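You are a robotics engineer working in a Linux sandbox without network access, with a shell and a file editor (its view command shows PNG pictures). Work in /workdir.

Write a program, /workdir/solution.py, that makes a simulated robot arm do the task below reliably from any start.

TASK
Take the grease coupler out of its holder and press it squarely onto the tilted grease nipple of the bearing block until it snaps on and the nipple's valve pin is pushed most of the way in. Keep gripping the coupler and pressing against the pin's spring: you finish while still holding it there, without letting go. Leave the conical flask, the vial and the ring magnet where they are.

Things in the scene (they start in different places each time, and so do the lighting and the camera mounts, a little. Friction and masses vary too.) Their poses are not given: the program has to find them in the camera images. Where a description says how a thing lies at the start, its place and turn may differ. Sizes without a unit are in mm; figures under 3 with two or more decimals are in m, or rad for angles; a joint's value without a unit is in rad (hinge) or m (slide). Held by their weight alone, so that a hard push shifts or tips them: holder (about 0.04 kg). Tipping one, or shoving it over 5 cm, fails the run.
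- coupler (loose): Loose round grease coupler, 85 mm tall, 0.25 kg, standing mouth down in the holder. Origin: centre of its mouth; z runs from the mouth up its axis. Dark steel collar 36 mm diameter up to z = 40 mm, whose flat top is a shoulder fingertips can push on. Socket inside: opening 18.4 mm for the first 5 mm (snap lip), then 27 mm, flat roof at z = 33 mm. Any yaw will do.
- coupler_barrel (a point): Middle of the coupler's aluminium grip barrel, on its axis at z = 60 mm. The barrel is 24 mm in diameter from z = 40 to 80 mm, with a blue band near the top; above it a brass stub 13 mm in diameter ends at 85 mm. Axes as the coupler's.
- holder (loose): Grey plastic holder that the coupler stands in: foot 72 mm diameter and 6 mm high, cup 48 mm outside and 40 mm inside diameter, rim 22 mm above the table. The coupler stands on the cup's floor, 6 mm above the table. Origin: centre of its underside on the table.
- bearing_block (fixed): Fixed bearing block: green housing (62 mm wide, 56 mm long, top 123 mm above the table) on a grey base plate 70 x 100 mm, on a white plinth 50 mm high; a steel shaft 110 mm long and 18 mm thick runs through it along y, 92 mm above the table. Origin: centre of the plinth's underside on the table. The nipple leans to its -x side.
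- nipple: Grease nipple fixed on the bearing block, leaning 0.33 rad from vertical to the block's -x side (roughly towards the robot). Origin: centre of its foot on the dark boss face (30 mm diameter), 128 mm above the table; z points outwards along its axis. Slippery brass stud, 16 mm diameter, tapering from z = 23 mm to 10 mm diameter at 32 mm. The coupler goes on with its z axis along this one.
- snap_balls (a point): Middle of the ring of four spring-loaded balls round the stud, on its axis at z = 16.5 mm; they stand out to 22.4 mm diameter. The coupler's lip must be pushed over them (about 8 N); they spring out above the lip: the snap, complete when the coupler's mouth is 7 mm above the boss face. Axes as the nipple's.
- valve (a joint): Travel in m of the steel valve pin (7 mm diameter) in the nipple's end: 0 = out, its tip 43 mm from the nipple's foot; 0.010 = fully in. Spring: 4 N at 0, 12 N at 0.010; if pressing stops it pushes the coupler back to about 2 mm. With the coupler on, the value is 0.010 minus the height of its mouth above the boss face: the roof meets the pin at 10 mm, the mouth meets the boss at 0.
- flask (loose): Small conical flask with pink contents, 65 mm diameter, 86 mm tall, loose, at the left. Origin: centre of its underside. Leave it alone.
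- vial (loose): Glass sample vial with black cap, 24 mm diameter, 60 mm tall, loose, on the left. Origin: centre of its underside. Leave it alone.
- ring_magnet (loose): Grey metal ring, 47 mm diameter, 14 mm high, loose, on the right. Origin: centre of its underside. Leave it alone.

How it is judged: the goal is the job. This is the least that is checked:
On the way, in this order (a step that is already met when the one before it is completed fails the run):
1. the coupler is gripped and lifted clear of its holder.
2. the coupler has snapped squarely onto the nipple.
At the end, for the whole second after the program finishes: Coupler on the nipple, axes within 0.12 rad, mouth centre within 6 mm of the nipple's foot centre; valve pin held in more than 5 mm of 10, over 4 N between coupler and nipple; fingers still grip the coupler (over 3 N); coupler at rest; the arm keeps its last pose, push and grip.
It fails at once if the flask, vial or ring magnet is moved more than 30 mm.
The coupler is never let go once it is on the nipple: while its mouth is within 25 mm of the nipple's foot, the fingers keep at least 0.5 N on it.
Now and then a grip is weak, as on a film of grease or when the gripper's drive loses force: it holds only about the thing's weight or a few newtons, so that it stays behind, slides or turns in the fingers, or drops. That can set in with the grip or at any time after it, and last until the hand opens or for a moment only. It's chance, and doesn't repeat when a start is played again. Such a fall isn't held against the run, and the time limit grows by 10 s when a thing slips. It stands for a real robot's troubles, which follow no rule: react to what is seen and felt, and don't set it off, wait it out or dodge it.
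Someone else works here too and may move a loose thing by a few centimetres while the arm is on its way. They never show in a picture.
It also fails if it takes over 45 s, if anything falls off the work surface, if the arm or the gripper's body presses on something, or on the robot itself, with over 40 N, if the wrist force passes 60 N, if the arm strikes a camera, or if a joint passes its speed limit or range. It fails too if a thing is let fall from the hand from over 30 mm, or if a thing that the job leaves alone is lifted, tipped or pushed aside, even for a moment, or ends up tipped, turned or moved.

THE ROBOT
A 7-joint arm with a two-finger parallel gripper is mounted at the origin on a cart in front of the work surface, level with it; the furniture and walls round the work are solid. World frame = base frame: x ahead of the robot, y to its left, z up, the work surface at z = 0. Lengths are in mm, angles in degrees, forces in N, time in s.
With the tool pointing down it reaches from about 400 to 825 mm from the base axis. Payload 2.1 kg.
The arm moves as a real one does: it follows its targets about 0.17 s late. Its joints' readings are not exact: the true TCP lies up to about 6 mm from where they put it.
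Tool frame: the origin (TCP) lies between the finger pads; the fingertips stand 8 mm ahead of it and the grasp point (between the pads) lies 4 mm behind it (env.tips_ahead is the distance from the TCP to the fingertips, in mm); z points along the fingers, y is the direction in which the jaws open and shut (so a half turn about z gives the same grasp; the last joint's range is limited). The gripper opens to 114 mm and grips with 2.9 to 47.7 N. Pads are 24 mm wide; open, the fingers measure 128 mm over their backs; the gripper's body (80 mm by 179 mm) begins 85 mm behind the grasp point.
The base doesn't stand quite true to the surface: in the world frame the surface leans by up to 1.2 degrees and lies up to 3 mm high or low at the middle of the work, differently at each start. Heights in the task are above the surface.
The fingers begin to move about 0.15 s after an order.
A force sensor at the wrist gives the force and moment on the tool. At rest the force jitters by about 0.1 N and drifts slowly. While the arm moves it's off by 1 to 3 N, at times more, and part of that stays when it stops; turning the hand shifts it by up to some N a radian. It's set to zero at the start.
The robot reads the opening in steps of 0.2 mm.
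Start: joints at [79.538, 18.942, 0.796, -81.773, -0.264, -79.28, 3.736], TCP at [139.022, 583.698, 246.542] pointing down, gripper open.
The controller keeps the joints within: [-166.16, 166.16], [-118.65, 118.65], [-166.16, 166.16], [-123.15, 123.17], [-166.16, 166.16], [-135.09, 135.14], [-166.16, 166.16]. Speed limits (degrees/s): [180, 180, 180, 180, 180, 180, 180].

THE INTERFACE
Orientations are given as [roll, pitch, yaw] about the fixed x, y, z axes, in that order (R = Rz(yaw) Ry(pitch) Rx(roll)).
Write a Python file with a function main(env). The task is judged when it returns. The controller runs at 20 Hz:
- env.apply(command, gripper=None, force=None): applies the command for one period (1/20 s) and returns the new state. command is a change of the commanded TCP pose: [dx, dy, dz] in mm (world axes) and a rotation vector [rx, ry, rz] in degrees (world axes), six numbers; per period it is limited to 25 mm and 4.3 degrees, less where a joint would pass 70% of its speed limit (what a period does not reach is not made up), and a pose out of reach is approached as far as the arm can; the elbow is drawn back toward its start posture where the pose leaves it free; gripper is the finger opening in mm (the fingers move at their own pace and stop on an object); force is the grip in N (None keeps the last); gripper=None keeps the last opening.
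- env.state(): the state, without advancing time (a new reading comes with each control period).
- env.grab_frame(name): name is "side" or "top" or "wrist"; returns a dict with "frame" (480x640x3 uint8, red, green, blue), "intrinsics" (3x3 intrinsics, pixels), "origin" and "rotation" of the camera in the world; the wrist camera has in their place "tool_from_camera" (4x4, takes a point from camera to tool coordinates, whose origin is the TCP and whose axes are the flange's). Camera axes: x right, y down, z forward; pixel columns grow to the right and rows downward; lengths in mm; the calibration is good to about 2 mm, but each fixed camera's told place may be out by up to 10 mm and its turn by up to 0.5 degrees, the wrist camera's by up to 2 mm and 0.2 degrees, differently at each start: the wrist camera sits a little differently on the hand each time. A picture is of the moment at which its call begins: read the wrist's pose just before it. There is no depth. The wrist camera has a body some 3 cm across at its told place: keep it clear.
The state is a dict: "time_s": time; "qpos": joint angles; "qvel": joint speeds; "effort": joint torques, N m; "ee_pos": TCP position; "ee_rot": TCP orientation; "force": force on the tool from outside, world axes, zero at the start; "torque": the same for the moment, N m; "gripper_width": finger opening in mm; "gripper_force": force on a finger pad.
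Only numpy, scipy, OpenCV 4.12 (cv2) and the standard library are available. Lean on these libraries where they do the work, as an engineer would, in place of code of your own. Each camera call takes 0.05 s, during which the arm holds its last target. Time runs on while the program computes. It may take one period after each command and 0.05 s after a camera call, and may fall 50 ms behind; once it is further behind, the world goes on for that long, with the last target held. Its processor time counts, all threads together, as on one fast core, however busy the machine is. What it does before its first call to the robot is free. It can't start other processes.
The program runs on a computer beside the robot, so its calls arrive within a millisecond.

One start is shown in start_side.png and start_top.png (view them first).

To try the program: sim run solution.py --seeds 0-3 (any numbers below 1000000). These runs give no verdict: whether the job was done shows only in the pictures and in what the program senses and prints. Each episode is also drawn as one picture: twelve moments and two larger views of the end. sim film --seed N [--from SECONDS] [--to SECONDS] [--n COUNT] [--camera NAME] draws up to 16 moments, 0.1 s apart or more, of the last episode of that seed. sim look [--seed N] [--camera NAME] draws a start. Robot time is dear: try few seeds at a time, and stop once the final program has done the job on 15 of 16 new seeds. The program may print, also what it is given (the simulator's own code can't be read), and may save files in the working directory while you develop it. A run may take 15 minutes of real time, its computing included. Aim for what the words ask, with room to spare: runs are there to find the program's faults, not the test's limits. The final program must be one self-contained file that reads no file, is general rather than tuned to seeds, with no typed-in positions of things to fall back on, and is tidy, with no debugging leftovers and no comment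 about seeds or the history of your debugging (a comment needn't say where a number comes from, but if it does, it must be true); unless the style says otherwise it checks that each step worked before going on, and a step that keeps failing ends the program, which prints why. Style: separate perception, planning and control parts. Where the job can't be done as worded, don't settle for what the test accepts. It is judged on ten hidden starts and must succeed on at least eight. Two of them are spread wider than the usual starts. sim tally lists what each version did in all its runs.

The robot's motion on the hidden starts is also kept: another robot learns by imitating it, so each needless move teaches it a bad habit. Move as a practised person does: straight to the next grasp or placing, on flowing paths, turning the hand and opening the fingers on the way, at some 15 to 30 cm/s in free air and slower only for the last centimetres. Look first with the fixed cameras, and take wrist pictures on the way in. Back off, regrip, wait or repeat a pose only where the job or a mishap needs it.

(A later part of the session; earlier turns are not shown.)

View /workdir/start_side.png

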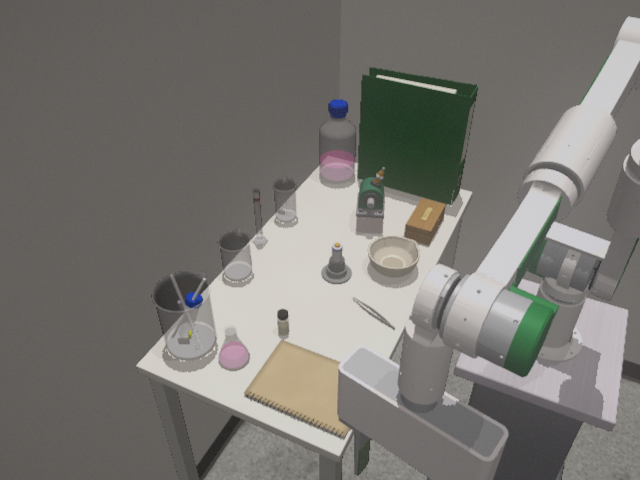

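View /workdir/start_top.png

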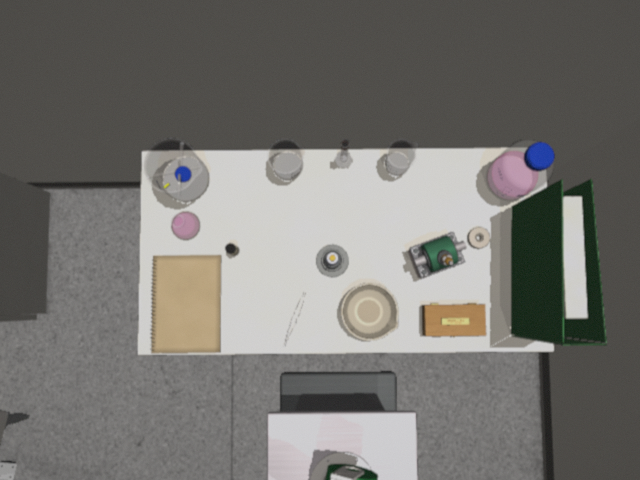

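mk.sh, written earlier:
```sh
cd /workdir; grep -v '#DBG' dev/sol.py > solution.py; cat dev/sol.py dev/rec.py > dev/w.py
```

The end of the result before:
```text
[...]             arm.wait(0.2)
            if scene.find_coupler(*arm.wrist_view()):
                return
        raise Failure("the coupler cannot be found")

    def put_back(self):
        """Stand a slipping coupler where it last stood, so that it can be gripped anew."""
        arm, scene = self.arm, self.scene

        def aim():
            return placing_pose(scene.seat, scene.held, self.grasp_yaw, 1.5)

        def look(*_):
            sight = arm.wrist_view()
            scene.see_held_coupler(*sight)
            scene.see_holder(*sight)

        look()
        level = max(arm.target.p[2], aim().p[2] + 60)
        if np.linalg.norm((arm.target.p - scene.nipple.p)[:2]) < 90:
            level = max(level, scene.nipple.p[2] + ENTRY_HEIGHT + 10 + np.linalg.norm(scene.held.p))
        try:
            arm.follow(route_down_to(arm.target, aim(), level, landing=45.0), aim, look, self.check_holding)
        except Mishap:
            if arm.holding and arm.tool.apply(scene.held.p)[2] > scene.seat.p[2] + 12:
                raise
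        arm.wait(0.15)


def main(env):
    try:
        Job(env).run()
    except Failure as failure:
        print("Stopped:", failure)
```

```bash
cd /workdir && sim run solution.py --seeds 100-107
```

```text
seed 100: ran (13.85 s, 0.1 s of it while the program computed)
  peaks (forces smoothed over 0.04 s; joint_speed as a share of its limit): {'wrist_N': 10.37, 'joint_speed': 0.28}
  printed:
    Done: pressing 11.4 N (valve about 9.2 mm in), 0.005 rad off the axis, gripping 45.0 N
seed 101: ran (12.21 s, 0.11 s of it while the program computed)
  peaks (forces smoothed over 0.04 s; joint_speed as a share of its limit): {'wrist_N': 10.2, 'joint_speed': 0.23}
  printed:
    Done: pressing 10.8 N (valve about 8.4 mm in), 0.001 rad off the axis, gripping 45.0 N
seed 102: ran (13.12 s, 0.07 s of it while the program computed)
  peaks (forces smoothed over 0.04 s; joint_speed as a share of its limit): {'wrist_N': 9.7, 'joint_speed': 0.29}
  printed:
    Done: pressing 11.1 N (valve about 8.9 mm in), 0.001 rad off the axis, gripping 44.9 N
seed 103: ran (13.41 s, 0.06 s of it while the program computed)
  peaks (forces smoothed over 0.04 s; joint_speed as a share of its limit): {'wrist_N': 11.26, 'joint_speed': 0.54}
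  printed:
    Stopped: the coupler is on the nipple but not held as it should be: pressing 11.6 N (valve about 9.5 mm in), 0.204 rad off the axis, gripping 47.5 N
seed 104: ran (12.96 s, 0.06 s of it while the program computed)
  peaks (forces smoothed over 0.04 s; joint_speed as a share of its limit): {'wrist_N': 10.16, 'joint_speed': 0.29}
  printed:
    Done: pressing 10.8 N (valve about 8.4 mm in), 0.005 rad off the axis, gripping 45.0 N
seed 105: ran (12.85 s)
  peaks (forces smoothed over 0.04 s; joint_speed as a share of its limit): {'wrist_N': 10.72, 'joint_speed': 0.26}
  printed:
    Done: pressing 11.1 N (valve about 8.8 mm in), 0.001 rad off the axis, gripping 45.0 N
seed 106: ran (12.2 s)
  peaks (forces smoothed over 0.04 s; joint_speed as a share of its limit): {'wrist_N': 11.23, 'joint_speed': 0.25}
  printed:
    Done: pressing 11.0 N (valve about 8.7 mm in), 0.003 rad off the axis, gripping 44.9 N
seed 107: ran (13.6 s, 0.05 s of it while the program computed)
  peaks (forces smoothed over 0.04 s; joint_speed as a share of its limit): {'wrist_N': 10.58, 'joint_speed': 0.3}
  printed:
    Done: pressing 11.1 N (valve about 8.9 mm in), 0.006 rad off the axis, gripping 45.0 N
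seed 100 drawn, picture: /workdir/pics/film_41_100.png
seed 101 drawn, picture: /workdir/pics/film_41_101.png
seed 102 drawn, picture: /workdir/pics/film_41_102.png
seed 103 drawn, picture: /workdir/pics/film_41_103.png
seed 104 drawn, picture: /workdir/pics/film_41_104.png
seed 105 drawn, picture: /workdir/pics/film_41_105.png
seed 106 drawn, picture: /workdir/pics/film_41_106.png
seed 107 drawn, picture: /workdir/pics/film_41_107.png
8 run
```

View /workdir/pics/film_41_103.png

```bash
cd /workdir && sim film --seed 103 --from 7 --to 13.4 --n 16 --camera wrist; cat dev/t5.py; cat dev/mk.sh
```

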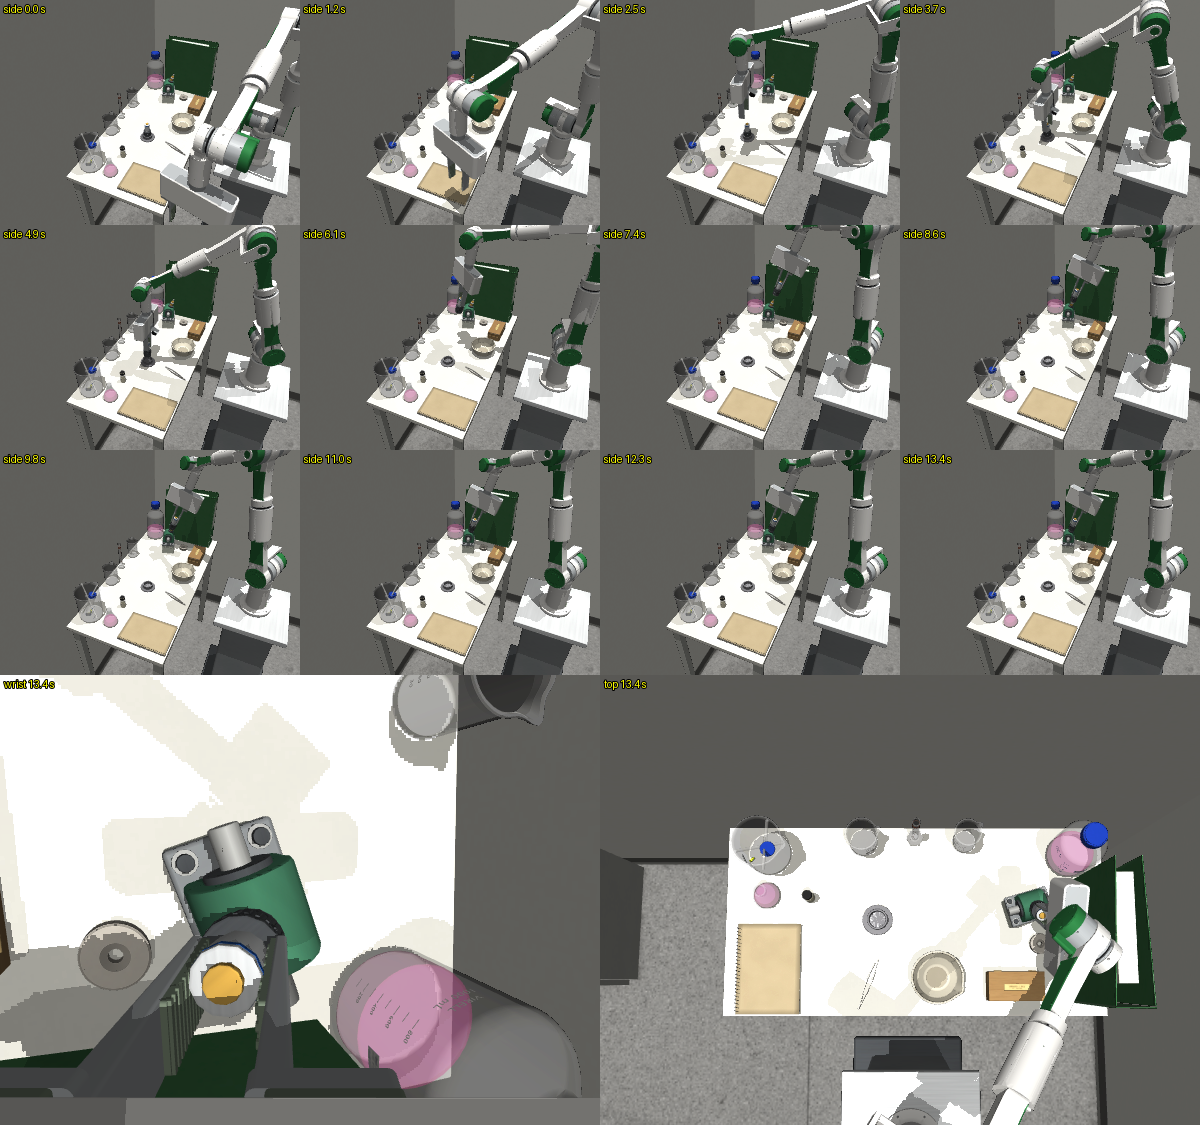

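```text
picture: /workdir/pics/part_3_103.png
import sys,pickle,numpy as np
np.set_printoptions(precision=1,suppress=True,linewidth=200)
d=pickle.load(open(sys.argv[1],'rb')); L=d['log']
t=np.array([l['time_s'] for l in L]); c=np.array([139.022,583.698,246.542])+np.cumsum([l['cmd'][:3] for l in L],0); m=np.array([l['ee_pos'] for l in L])
at=lambda x:c[np.clip(np.searchsorted(t,x+1e-3)-1,0,None)]
e=m-sum(w*at(t-.05*j) for j,w in zip(range(1,7),(.05,.2,.31,.29,.15,0)))
e2=m-sum(w*at(t-.05*j) for j,w in zip(range(0,5),(.05,.2,.31,.29,.15)))
for i in range(len(t)):
    if float(sys.argv[2])<t[i]<float(sys.argv[3]): print('%.2f'%t[i],c[i],m[i],e[i],e2[i],L[i]['force'],'%.1f %.1f'%(L[i]['gripper_width'],L[i]['gripper_force']))
cd /workdir; grep -v '#DBG' dev/sol.py > solution.py; cat dev/sol.py dev/rec.py > dev/w.py
```

View /workdir/pics/part_3_103.png

```bash
cd /workdir && ls -t data | head -3; sim run dev/w.py --seeds 103; ls -t data | head -1
```

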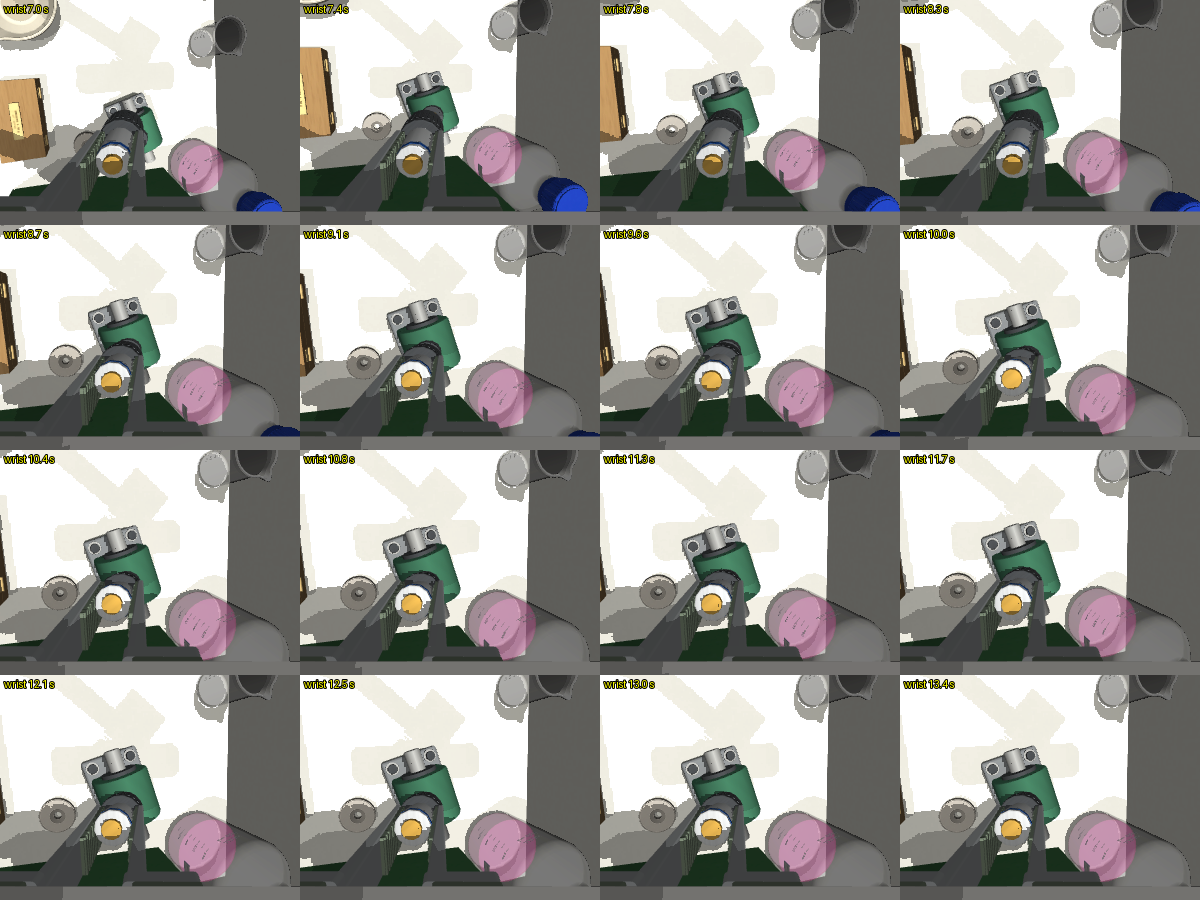

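```text
r_1470c50d.pkl
r_53c8c9f7.pkl
r_3dc71632.pkl
seed 103: ran (13.23 s, 0.08 s of it while the program computed)
  peaks (forces smoothed over 0.04 s; joint_speed as a share of its limit): {'wrist_N': 16.51, 'joint_speed': 0.55}
  printed:
    pick 2.18 0 [500.   73.3   3.9]
    pick 2.43 0 [500.2  73.9   3.9]
    pick 2.68 0 [500.8  74.3   4.9]
    pick 2.93 0 [501.2  74.3   4.6]
    pick 3.18 0 [501.1  74.5   3.3]
    pick 3.43 0 [501.1  74.7   2.7]
    grip 0.0 [ 1.2  0.4 53.8] 23.256 44.99892737832852 [-0.  -0.2 -0.9]
    held 4.53 [ 0.   1.  56.4] [-0.7  0. ] [ 513.9 -254.4  128. ] 0 (1, 0.94, 92) 23.3 45.0
    held 4.78 [ 0.1  1.  56.5] [-0.8  0. ] [ 513.9 -254.4  128. ] 0 (1, 0.95, 89) 23.3 45.0
    held 5.03 [ 0.2  1.  56.6] [-0.9  0. ] [ 513.9 -254.4  128. ] 0 (1, 0.96, 89) 23.3 45.0
    held 5.28 [ 0.3  1.  56.1] [-0.8  0. ] [ 513.9 -254.4  128. ] 0 (1, 0.97, 92) 23.3 45.0
    held 5.53 [ 0.2  1.1 56.3] [-0.8  0. ] [ 513.9 -254.4  128. ] 0 (1, 0.94, 86) 23.3 45.0
    held 5.78 [ 0.4  1.  56.1] [-0.9  0. ] [ 513.9 -254.4  128. ] 0 (1, 0.91, 80) 23.3 45.0
    held 6.03 [ 0.3  1.1 55.9] [-0.7  0. ] [ 513.9 -254.4  128. ] 0 (1, 0.9, 83) 23.3 45.0
    held 6.28 [ 0.3  1.1 56.1] [-0.8  0. ] [ 513.9 -254.4  128. ] 0 (1, 0.95, 87) 23.3 45.0
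    held 6.53 [ 0.2  1.  56.4] [-0.9  0. ] [ 513.9 -254.4  128. ] 0 (1, 0.96, 89) 23.3 45.0
    held 6.78 [ 0.4  1.1 56. ] [-0.8  0. ] [ 509.3 -275.4  127.9] 1 (1, 0.94, 86) 23.3 45.0
    held 7.03 [ 0.3  1.  56.5] [-1. -0.] [ 509.3 -275.4  127.9] 1 (1, 0.89, 82) 23.3 45.0
    held 7.28 [ 0.2  0.9 56.6] [-0.9  0. ] [ 510.3 -276.4  127. ] 2 (1, 0.94, 87) 23.3 45.0
    held 7.53 [ 0.3  0.9 56.5] [-0.9  0. ] [ 511.1 -276.6  126.8] 3 (1, 0.93, 83) 23.3 45.0
    press 7.53 55.0 66.2 [0. 0. 0.] [0. 0. 0.] 0
    press 7.63 53.0 59.2 [-1.2 -1.6 -0.9] [0. 0. 0.] 0
    held 7.68 [ 0.5  1.  56.2] [-0.9  0. ] [ 511.4 -276.6  126.6] 4 (1, 0.93, 83) 23.3 45.0
    press 7.68 51.0 56.8 [-0.6 -0.3 -0. ] [0. 0. 0.] 0
    press 7.78 49.0 52.6 [ 0.9 -0.3 -0.3] [0. 0. 0.] 0
    press 7.83 47.0 51.0 [-0.2  0.5  0.8] [0. 0. 0.] 0
    press 7.88 45.0 49.4 [0.4 0.9 0.2] [0. 0. 0.] 0
    press 7.93 43.0 47.6 [0.  0.  0.1] [0. 0. 0.] 0
    press 7.98 41.0 45.7 [ 0.6  0.3 -0.4] [0. 0. 0.] 0
    press 8.03 39.0 43.7 [-0.1  0.4  0.4] [0. 0. 0.] 0
    press 8.08 37.0 41.7 [-1.1  0.1 -0.3] [0. 0. 0.] 0
    held 8.13 [ 0.8  0.9 56.8] [-1.4  0. ] [ 511.4 -276.6  126.6] 4 (1, 0.88, 74) 23.3 45.0
    press 8.13 35.0 39.7 [-0.5  0.1 -0.7] [0. 0. 0.] 0
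    press 8.23 33.0 36.9 [-0.   0.8  4.5] [0. 0. 0.] 0
    press 8.28 31.1 36.0 [-0.1  0.6  4.6] [0. 0. 0.] 0
    press 8.33 29.2 34.9 [-0.2  0.6  5.3] [0. 0. 0.] 0
    press 8.38 27.5 33.6 [0.1 0.4 6.6] [0. 0. 0.] 0
    press 8.43 25.8 31.9 [0.5 0.5 7.5] [0. 0. 0.] 0
    press 8.48 24.3 30.3 [0.5 0.7 8.9] [0. 0. 0.] 0
    press 8.53 22.9 28.9 [1.3 2.2 9.7] [0. 0. 0.] 0
    press 8.58 21.6 27.7 [ 0.8  2.1 10.8] [0. 0. 0.] 0
    press 8.68 20.5 27.3 [ 1.2  2.4 11.9] [0. 0. 0.] 0
    press 8.73 19.3 25.8 [ 0.3 -0.9  3.9] [0.  0.1 0. ] 0
    press 8.78 18.3 22.8 [ 0.9 -0.3  6.3] [0.  0.1 0. ] 0
    press 8.83 17.4 22.7 [-0.4  0.3 11.6] [0.  0.1 0. ] 0
    press 8.88 16.5 22.4 [-0.6  1.2 15.8] [0.  0.1 0. ] 0
    press 8.93 15.6 22.2 [-0.9  2.3 19.6] [0.  0.1 0. ] 0
    press 8.98 14.7 19.8 [0.9 0.5 9.3] [0.  0.1 0. ] 0
    press 9.03 13.8 19.5 [ 0.1  0.  14.9] [0.  0.1 0. ] 0
    press 9.13 13.0 17.2 [-0.9 -1.2  9. ] [0.  0.1 0. ] 0
    press 9.18 12.2 17.0 [-0.8 -1.  10.7] [0.  0.1 0. ] 0
    press 9.23 11.3 16.2 [-0.9 -3.2  3.1] [0.  0.1 0. ] 1
    press 9.28 10.5 14.9 [-1.3 -1.9  7.8] [0. 0. 0.] 1
    press 9.33 9.7 14.7 [-0.9 -1.7 11.2] [-0.  0.  0.] 1
    press 9.38 8.9 14.4 [-1.3 -1.6 11.4] [-0.  0.  0.] 1
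    press 9.43 8.1 13.7 [-1.2 -1.7  9.5] [-0.  0.  0.] 1
    press 9.48 7.3 12.4 [-1.4 -2.4  5.7] [-0.  0.  0.] 1
    press 9.58 6.5 8.7 [-2.1 -4.3  1.6] [-0. -0.  0.] 1
    press 9.63 5.7 7.7 [-2.2 -5.6 -0. ] [-0.1 -0.1  0. ] 1
    press 9.68 5.0 6.5 [-1.7 -6.  -2.5] [-0.1 -0.3  0. ] 1
    press 9.73 4.3 5.2 [-1.6 -6.8 -4.5] [-0.2 -0.4  0. ] 1
    press 9.78 3.8 4.5 [-1.8 -6.4 -1.5] [-0.2 -0.6  0. ] 1
    press 9.83 3.4 4.0 [-2.1 -6.1 -0.8] [-0.3 -0.8  0. ] 1
    press 9.88 2.9 3.5 [-1.3 -6.4 -1.2] [-0.3 -1.   0. ] 1
    press 9.93 2.5 2.9 [-1.2 -6.1 -1.2] [-0.4 -1.2  0. ] 1
    press 10.03 2.2 2.1 [-1.4 -5.6 -0.6] [-0.4 -1.3  0. ] 1
    press 10.08 1.8 2.0 [-1.3 -5.3  0.9] [-0.4 -1.5  0. ] 1
    press 10.13 1.5 1.8 [-1.2 -4.8  1.7] [-0.5 -1.6  0. ] 1
    press 10.18 1.1 1.6 [-1.6 -4.3  2.5] [-0.5 -1.7  0. ] 1
    press 10.23 0.8 1.4 [-1.7 -3.9  4. ] [-0.5 -1.8  0. ] 1
    press 10.28 0.4 1.3 [-1.9 -3.8  5. ] [-0.6 -1.9  0. ] 1
    press 10.33 0.1 1.1 [-1.8 -3.2  6. ] [-0.6 -2.   0. ] 1
    press 10.38 -0.3 0.8 [-1.6 -2.9  6. ] [-0.6 -2.   0. ] 1
    press 10.48 -0.6 0.3 [-1.9 -2.8  6.6] [-0.7 -2.1  0. ] 1
    press 10.53 -1.0 0.0 [-1.8 -2.5  6.8] [-0.7 -2.1  0. ] 1
    press 10.58 -1.3 -0.2 [-1.9 -2.3  6.8] [-0.7 -2.2  0. ] 1
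    press 10.63 -1.7 -0.5 [-2.  -2.6  7.2] [-0.7 -2.2  0. ] 1
    press 10.68 -2.0 -0.8 [-2.1 -2.2  7.5] [-0.8 -2.2  0. ] 1
    press 10.73 -2.4 -1.1 [-1.7 -2.   7.5] [-0.8 -2.3  0. ] 1
    press 10.78 -2.7 -1.4 [-2.1 -2.   8. ] [-0.8 -2.3  0. ] 1
    press 10.83 -3.1 -1.6 [-1.8 -2.3  8.2] [-0.8 -2.3  0. ] 1
    press 10.93 -3.4 -2.1 [-1.9 -2.3  8.5] [-0.9 -2.3  0. ] 1
    press 10.98 -3.8 -2.3 [-1.3 -2.2  8.8] [-0.9 -2.4  0. ] 1
    press 11.03 -4.1 -2.6 [-1.7 -2.3  9.2] [-0.9 -2.4  0. ] 1
    press 11.08 -4.5 -2.8 [-1.5 -2.1  8.9] [-0.9 -2.4  0. ] 1
    press 11.13 -4.8 -3.0 [-1.5 -2.2  9.2] [-0.9 -2.4  0. ] 1
    press 11.18 -5.2 -3.3 [-1.4 -2.1  9.5] [-1.  -2.5  0. ] 1
    press 11.23 -5.5 -3.5 [-1.6 -1.8  9.6] [-1.  -2.5  0. ] 1
    press 11.28 -5.9 -3.8 [-1.6 -2.1 10.1] [-1.  -2.5  0. ] 1
    press 11.38 -6.2 -4.2 [-1.5 -1.6 10.3] [-1.  -2.5  0. ] 1
    Done: pressing 14.4 N (valve about 10.0 mm in), 0.025 rad off the axis, gripping 45.0 N
    data/r_769d8586.pkl
seed 103 drawn, picture: /workdir/pics/film_42_103.png
1 run
r_769d8586.pkl
```

```bash
cd /workdir && cat dev/t7.py dev/v.py dev/rec.py; python dev/t5.py data/r_769d8586.pkl 6.4 8.6; python - <<'E'
import pickle,numpy as np
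np.set_printoptions(precision=1,suppress=True,linewidth=200)
d=pickle.load(open('data/r_769d8586.pkl','rb'))
print(d.keys())
for l in d['log'][100:200:3]: print('%.2f'%l['time_s'],np.array(l['qpos']),np.array(l['ee_rot']))
E
```

```text
import sys; sys.path.insert(0,'dev')
import sol,t6; from sol import *
import pickle,time
def mk(f):
    st=f['state']; tool=Pose(from_euler(st['ee_rot']),st['ee_pos']); T=f['tool_from_camera']
    return View(f['frame'],f['intrinsics'],tool@Pose(T[:3,:3],T[:3,3])),tool,st['gripper_width']
fx=lambda f: View(f['frame'],f['intrinsics'],Pose(from_euler(f['rotation']),f['origin']))
of=sol.fit_shape; last=[]
def spy(*a,**k):
    e=of(*a,**k); last.append((round(float(e.support),2),round(float(e.colour_support),2),e.matches)); return e
sol.fit_shape=spy
tiles=[]
for fn in sys.argv[1:]:
    d=pickle.load(open(fn,'rb')); fr=d['frames']; s=Scene(fx(fr[0]),fx(fr[1])); T=[]; print(fn)
    for f in fr[2:]:
        if f['name']!='wrist': continue
        v,tool,w=mk(f); last.clear(); t=time.time()
        if w>26:
            s.held=None; ok=s.see_resting_coupler(v,tool,w); print('%.2f C'%f['state']['time_s'],ok,s.coupler.p,last,'%.3f'%(time.time()-t))
            if ok and tool.p[2]>130: K=t6.draw(v,s.coupler_shape,s.coupler,hand_cover(v,tool,w),(0,0,40),80)
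        elif w>20:
            if s.held is None: s.take_hold([Pose(from_euler(l['ee_rot']),l['ee_pos']) for l in d['log'] if l['time_s']<f['state']['time_s']-.2][-1],s.coupler); print('take',s.held.p,np.degrees(s.held.axis[:2]))
            ok=s.see_held_coupler(v,tool,w); l=list(last); last.clear(); s.see_block(v,tool,w); print('%.2f H'%f['state']['time_s'],ok,s.held.p,np.degrees(s.held.axis[:1]),l,s.block.pose.p,last,'%.3f'%(time.time()-t))
            T.append(t6.draw(v,COUPLER,tool@s.held,cover_round_held(v,tool,w,s.held),(0,0,50),95))
    tiles.append(np.hstack([K,T[1],T[len(T)//2],T[-1]]))
cv2.imwrite('m.png',np.vstack(tiles))
import cv2,numpy as np,pickle,sys
rows=[]
for a in sys.argv[1:]:
    fn,t0,n=a.split(':'); d=pickle.load(open('data/r_%s.pkl'%fn,'rb')); fr=[f for f in d['frames'] if f['state']['time_s']>=float(t0)][::int(n)][:6]
    ims=[cv2.putText(cv2.convertScaleAbs(f['frame'][...,::-1].copy(),alpha=1.2),'%.2f'%f['state']['time_s'],(5,20),0,.7,(0,0,255),2) for f in fr]; ims+=[ims[0]*0]*(6-len(ims))
    rows+=[np.hstack(ims[:3]),np.hstack(ims[3:])]
cv2.imwrite('m.png',np.vstack(rows))

import pickle as _pk, zlib as _z
_main = main
class _Rec:
    def __init__(s, env): s.e=env; s.log=[]; s.frames=[]; s.tips_ahead=env.tips_ahead
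    def state(s): return s.e.state()
    def apply(s,c,g=None,f=None):
        st=s.e.apply(c,g,f); s.log.append(dict(st,cmd=np.array(c),g=g)); return st
    def grab_frame(s,n):
        st=s.e.state(); f=s.e.grab_frame(n); s.frames.append(dict(f,state=st,name=n)); return f
def main(env):
    r=_Rec(env)
    try: _main(r)
    finally:
        name='data/r_%08x.pkl'%_z.crc32(r.frames[0]['origin'].tobytes()); print(name)
        _pk.dump(dict(log=r.log,frames=r.frames[:70]),open(name,'wb'))
6.43 [ 477.2 -142.1  277.1] [ 477.4 -111.   274.9] [-2.9  0.   0.6] [-2.   8.7 -0.3] [ 0.5 -0.5 -2.1] 23.3 45.0
6.48 [ 476.1 -152.7  277.7] [ 475.1 -120.3  275.1] [-4.4 -0.6 -0.1] [-3.4  8.4 -0.9] [ 1.1  0.4 -2.7] 23.3 45.0
6.53 [ 474.4 -170.   278.4] [ 473.9 -129.6  276.2] [-4.6 -0.8  0.2] [-3.6  9.5 -0.6] [ 0.8  0.2 -0.9] 23.3 45.0
6.63 [ 471.3 -193.8  278.5] [ 472.5 -148.8  277.9] [-3.8  2.1  0.4] [-2.7 13.2 -0.1] [-0.2 -1.  -2.2] 23.3 45.0
6.68 [ 469.3 -209.9  278.1] [ 471.3 -158.4  278.4] [-3.8  3.6  0.4] [-2.5 15.8  0.1] [-0.4 -0.5 -1.6] 23.3 45.0
6.73 [ 467.6 -224.4  277.2] [ 471.1 -168.3  278.7] [-2.6  5.8  0.4] [-1.  19.7  0.4] [ 0.3 -1.5 -0.2] 23.3 45.0
6.78 [ 466.  -238.8  275.9] [ 470.9 -178.9  278.7] [-1.2  9.1  0.4] [ 0.8 24.6  0.7] [-0.7  0.1  0.3] 23.3 45.0
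6.88 [ 465.  -247.1  274.9] [ 466.7 -208.   277.6] [-1.5 11.2  0.3] [-0.2 22.7  1. ] [ 0.7  0.1 -1.2] 23.3 45.0
6.93 [ 464.4 -253.9  273.7] [ 462.1 -222.1  276.9] [-4.8  8.6  0.3] [-3.9 16.9  1. ] [-1.  -1.9 -3.4] 23.3 45.0
6.98 [ 464.  -261.7  271.8] [ 460.8 -231.   276.3] [-5.2  8.1  0.5] [-4.5 14.5  1.3] [-0.9 -0.4 -2. ] 23.3 45.0
7.03 [ 463.9 -273.4  267.1] [ 461.  -236.9  275.3] [-4.3  8.7  0.4] [-3.7 15.3  1.7] [-0.6 -0.1 -1.7] 23.3 45.0
7.13 [ 465.2 -281.1  260.4] [ 463.3 -247.7  271.7] [-1.  12.5  0.1] [-0.8 19.8  2.6] [-0.9  1.  -0.5] 23.3 45.0
7.18 [ 466.5 -283.7  255.3] [ 462.9 -254.2  269.3] [-1.2 13.3  0.2] [-1.4 19.5  3.4] [-0.8  0.9 -0.1] 23.3 45.0
7.23 [ 467.8 -284.9  250.8] [ 461.7 -262.1  265.4] [-2.5 11.6 -0.4] [-3.3 16.3  3.6] [-1.1 -1.3 -1.3] 23.3 45.0
7.28 [ 469.5 -285.4  245.7] [ 461.5 -268.2  261.4] [-3.5 10.2 -0.4] [-4.6 13.5  4.2] [ 1.2 -0.4 -2.1] 23.3 45.0
7.38 [ 471.1 -285.6  241.3] [ 465.8 -275.7  255.3] [-1.6  8.4  3.1] [-2.8  9.3  7. ] [ 1.1 -1.  -2.2] 23.3 45.0
7.43 [ 472.2 -285.5  238.5] [ 468.6 -275.   251.9] [-0.  10.   3.5] [-1.1 10.4  6.7] [-0.5  1.1 -1.1] 23.3 45.0
7.48 [ 473.3 -285.4  235.6] [ 471.3 -273.7  247.9] [ 1.6 11.7  2.7] [ 0.6 11.8  5.6] [-1.1  0.4 -2.5] 23.3 45.0
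7.53 [ 474.7 -285.2  232.1] [ 473.6 -272.5  244.2] [ 2.8 13.   1.8] [ 1.7 13.   4.7] [-0.5  0.7 -0.7] 23.3 45.0
7.63 [ 476.  -285.6  229.8] [ 474.8 -273.8  237.1] [ 1.8 11.6  0.7] [ 0.9 11.6  3.2] [-0.8 -1.  -2. ] 23.3 45.0
7.68 [ 476.6 -285.4  227.9] [ 475.4 -274.4  234.7] [ 1.4 11.   0.7] [ 0.5 11.   2.7] [-1.  -0.3 -1.4] 23.3 45.0
7.78 [ 477.2 -285.2  226. ] [ 476.8 -275.   230.6] [ 1.2 10.3  0.3] [ 0.6 10.4  1.6] [ 0.3 -0.  -1.3] 23.3 45.0
7.83 [ 477.9 -285.   224.1] [ 477.3 -275.1  229.1] [ 1.1 10.3  0.1] [ 0.6 10.2  1.4] [-1.1  0.3 -0.5] 23.3 45.0
7.88 [ 478.5 -284.9  222.3] [ 477.9 -275.2  227.6] [ 1.2 10.1 -0.1] [ 0.7 10.   1.3] [-0.5  1.  -0.8] 23.3 45.0
7.93 [ 479.1 -284.7  220.4] [ 478.4 -275.2  225.9] [ 1.3 10.  -0.4] [0.8 9.9 1.2] [-0.6  0.2 -1. ] 23.3 45.0
7.98 [ 479.8 -284.5  218.5] [ 479.  -275.1  224.1] [ 1.3 10.  -0.6] [0.7 9.8 1.3] [ 0.1  0.6 -1.2] 23.3 45.0
8.03 [ 480.4 -284.3  216.6] [ 479.7 -274.9  222.2] [ 1.4 10.1 -0.6] [0.7 9.9 1.3] [-0.8  0.6 -0.8] 23.3 45.0
8.08 [ 481.  -284.2  214.7] [ 480.3 -274.6  220.4] [ 1.4 10.1 -0.6] [0.8 9.9 1.3] [-1.4  0.1 -1.7] 23.3 45.0
8.13 [ 481.6 -284.   212.8] [ 481.  -274.4  218.5] [ 1.5 10.2 -0.5] [ 0.8 10.   1.4] [-0.9  0.3 -2. ] 23.3 45.0
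8.23 [ 482.3 -283.8  210.9] [ 482.1 -274.2  215.9] [ 1.3 10.   0.5] [0.8 9.8 2. ] [-2.3  0.5  3. ] 23.3 45.0
8.28 [ 482.9 -283.6  209.1] [ 482.6 -274.9  215. ] [1.3 9.1 1.2] [0.9 9.  2.5] [-2.5  0.5  3.6] 23.3 45.0
8.33 [ 483.5 -283.5  207.4] [ 482.9 -275.8  213.9] [1.2 8.2 1.4] [0.7 8.  2.7] [-3.   0.5  4.7] 23.3 45.0
8.38 [ 484.  -283.3  205.7] [ 483.2 -276.1  212.5] [1.1 7.7 1.3] [0.6 7.6 2.9] [-3.1  0.3  6. ] 23.3 45.0
8.43 [ 484.5 -283.2  204.1] [ 483.8 -275.9  211. ] [1.1 7.8 1.3] [0.5 7.6 3.1] [-3.   0.4  7. ] 23.3 45.0
8.48 [ 485.  -283.   202.7] [ 484.3 -275.8  209.4] [1.  7.8 1.5] [0.5 7.6 3.2] [-3.5  0.5  8.3] 23.3 45.0
8.53 [ 485.5 -282.9  201.4] [ 484.8 -275.7  208.1] [0.9 7.7 1.9] [0.4 7.5 3.5] [-3.4  2.   9.3] 23.3 45.0
8.58 [ 485.9 -282.8  200.2] [ 485.1 -275.7  207. ] [0.8 7.5 2.3] [0.3 7.4 3.8] [-4.2  1.7 10.2] 23.3 45.0
dict_keys(['log', 'frames'])
5.78 [  19.2    3.2  -13.6 -100.8   -1.8  -69.2  -26.5] [174.7  -5.   32.9]
5.98 [  16.4    1.1  -14.8 -101.6   -1.7  -68.1  -40.1] [172.6  -5.8  42.6]
6.18 [  13.7   -0.3  -16.5 -102.1   -0.5  -66.7  -55. ] [170.4  -6.3  52.8]
6.38 [  10.4   -0.9  -18.9 -102.2    2.   -65.5  -71.6] [168.2  -6.3  63.2]
6.53 [   7.8   -0.9  -21.1 -102.     4.6  -65.1  -83.8] [166.9  -6.3  69.8]
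6.73 [   3.4    0.5  -23.8 -100.5    9.1  -65.  -101.4] [164.7  -5.9  79. ]
6.93 [  -2.7    3.2  -26.2  -98.4   13.3  -65.7 -116.9] [163.4  -4.7  84.8]
7.13 [  -7.5    5.5  -26.   -97.    16.8  -66.1 -125.7] [162.5  -4.8  88.1]
7.28 [ -10.5    7.2  -25.7  -96.7   18.   -65.5 -129.5] [162.5  -4.3  88.6]
7.48 [ -12.4    8.6  -24.2  -97.    19.2  -63.6 -131.1] [161.9  -4.2  88.9]
7.68 [ -13.7    9.3  -22.8  -97.8   19.5  -62.2 -131.4] [162.   -4.3  88.9]
7.88 [ -14.8    9.7  -21.6  -98.3   19.6  -61.4 -131.5] [162.   -4.4  88.7]
8.03 [ -15.6    9.9  -20.6  -98.7   19.6  -60.7 -131.5] [162.   -4.5  88.7]
8.23 [ -16.7   10.1  -19.2  -99.3   19.6  -59.8 -131.5] [162.   -4.5  88.7]
8.38 [ -17.5   10.2  -18.4  -99.6   19.5  -59.2 -131.5] [161.8  -4.4  88.5]
8.53 [ -18.2   10.3  -17.5  -99.9   19.5  -58.6 -131.4] [161.8  -4.4  88.5]
8.73 [ -19.    10.4  -16.8 -100.3   19.3  -57.7 -131.4] [161.6  -4.   88.2]
8.88 [ -19.6   10.5  -16.  -100.5   19.2  -57.5 -131.2] [161.8  -4.2  88.1]
9.03 [ -20.3   10.5  -15.2 -100.8   19.   -57.1 -131.3] [161.8  -4.   88.2]
9.23 [ -21.    10.6  -14.4 -101.1   18.8  -56.5 -131.5] [161.7  -3.8  88.4]
9.38 [ -21.5   10.6  -13.8 -101.3   18.7  -56.2 -131.4] [161.7  -3.8  88.3]
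9.58 [ -22.2   10.8  -12.8 -101.8   18.6  -55.4 -131.1] [161.7  -3.8  88.2]
9.73 [ -22.6   10.9  -12.2 -102.    18.5  -55.1 -130.7] [161.8  -3.9  88. ]
9.88 [ -23.1   11.   -11.6 -102.1   18.4  -54.9 -130.7] [161.8  -3.9  88. ]
10.08 [ -23.7   11.   -11.  -102.2   18.4  -54.8 -130.7] [161.8  -4.   88.1]
10.23 [ -24.1   11.   -10.5 -102.3   18.3  -54.8 -130.7] [161.9  -4.   88.1]
10.38 [ -24.5   11.   -10.1 -102.3   18.2  -54.7 -130.6] [161.9  -4.1  88.1]
10.58 [ -25.    11.    -9.5 -102.4   18.2  -54.6 -130.6] [161.9  -4.1  88.1]
10.73 [ -25.3   11.    -9.1 -102.5   18.1  -54.5 -130.5] [161.9  -4.1  88.1]
10.93 [ -25.7   11.    -8.6 -102.6   18.   -54.4 -130.5] [161.9  -4.1  88.1]
11.08 [ -26.    11.    -8.3 -102.7   17.9  -54.3 -130.4] [161.9  -4.1  88.1]
11.23 [ -26.3   11.    -7.9 -102.8   17.9  -54.2 -130.4] [161.9  -4.2  88.1]
11.43 [ -26.7   11.    -7.5 -102.9   17.8  -54.1 -130.3] [161.9  -4.2  88.1]
11.58 [ -26.9   11.    -7.3 -102.9   17.7  -54.1 -130.3] [161.9  -4.2  88.1]
```

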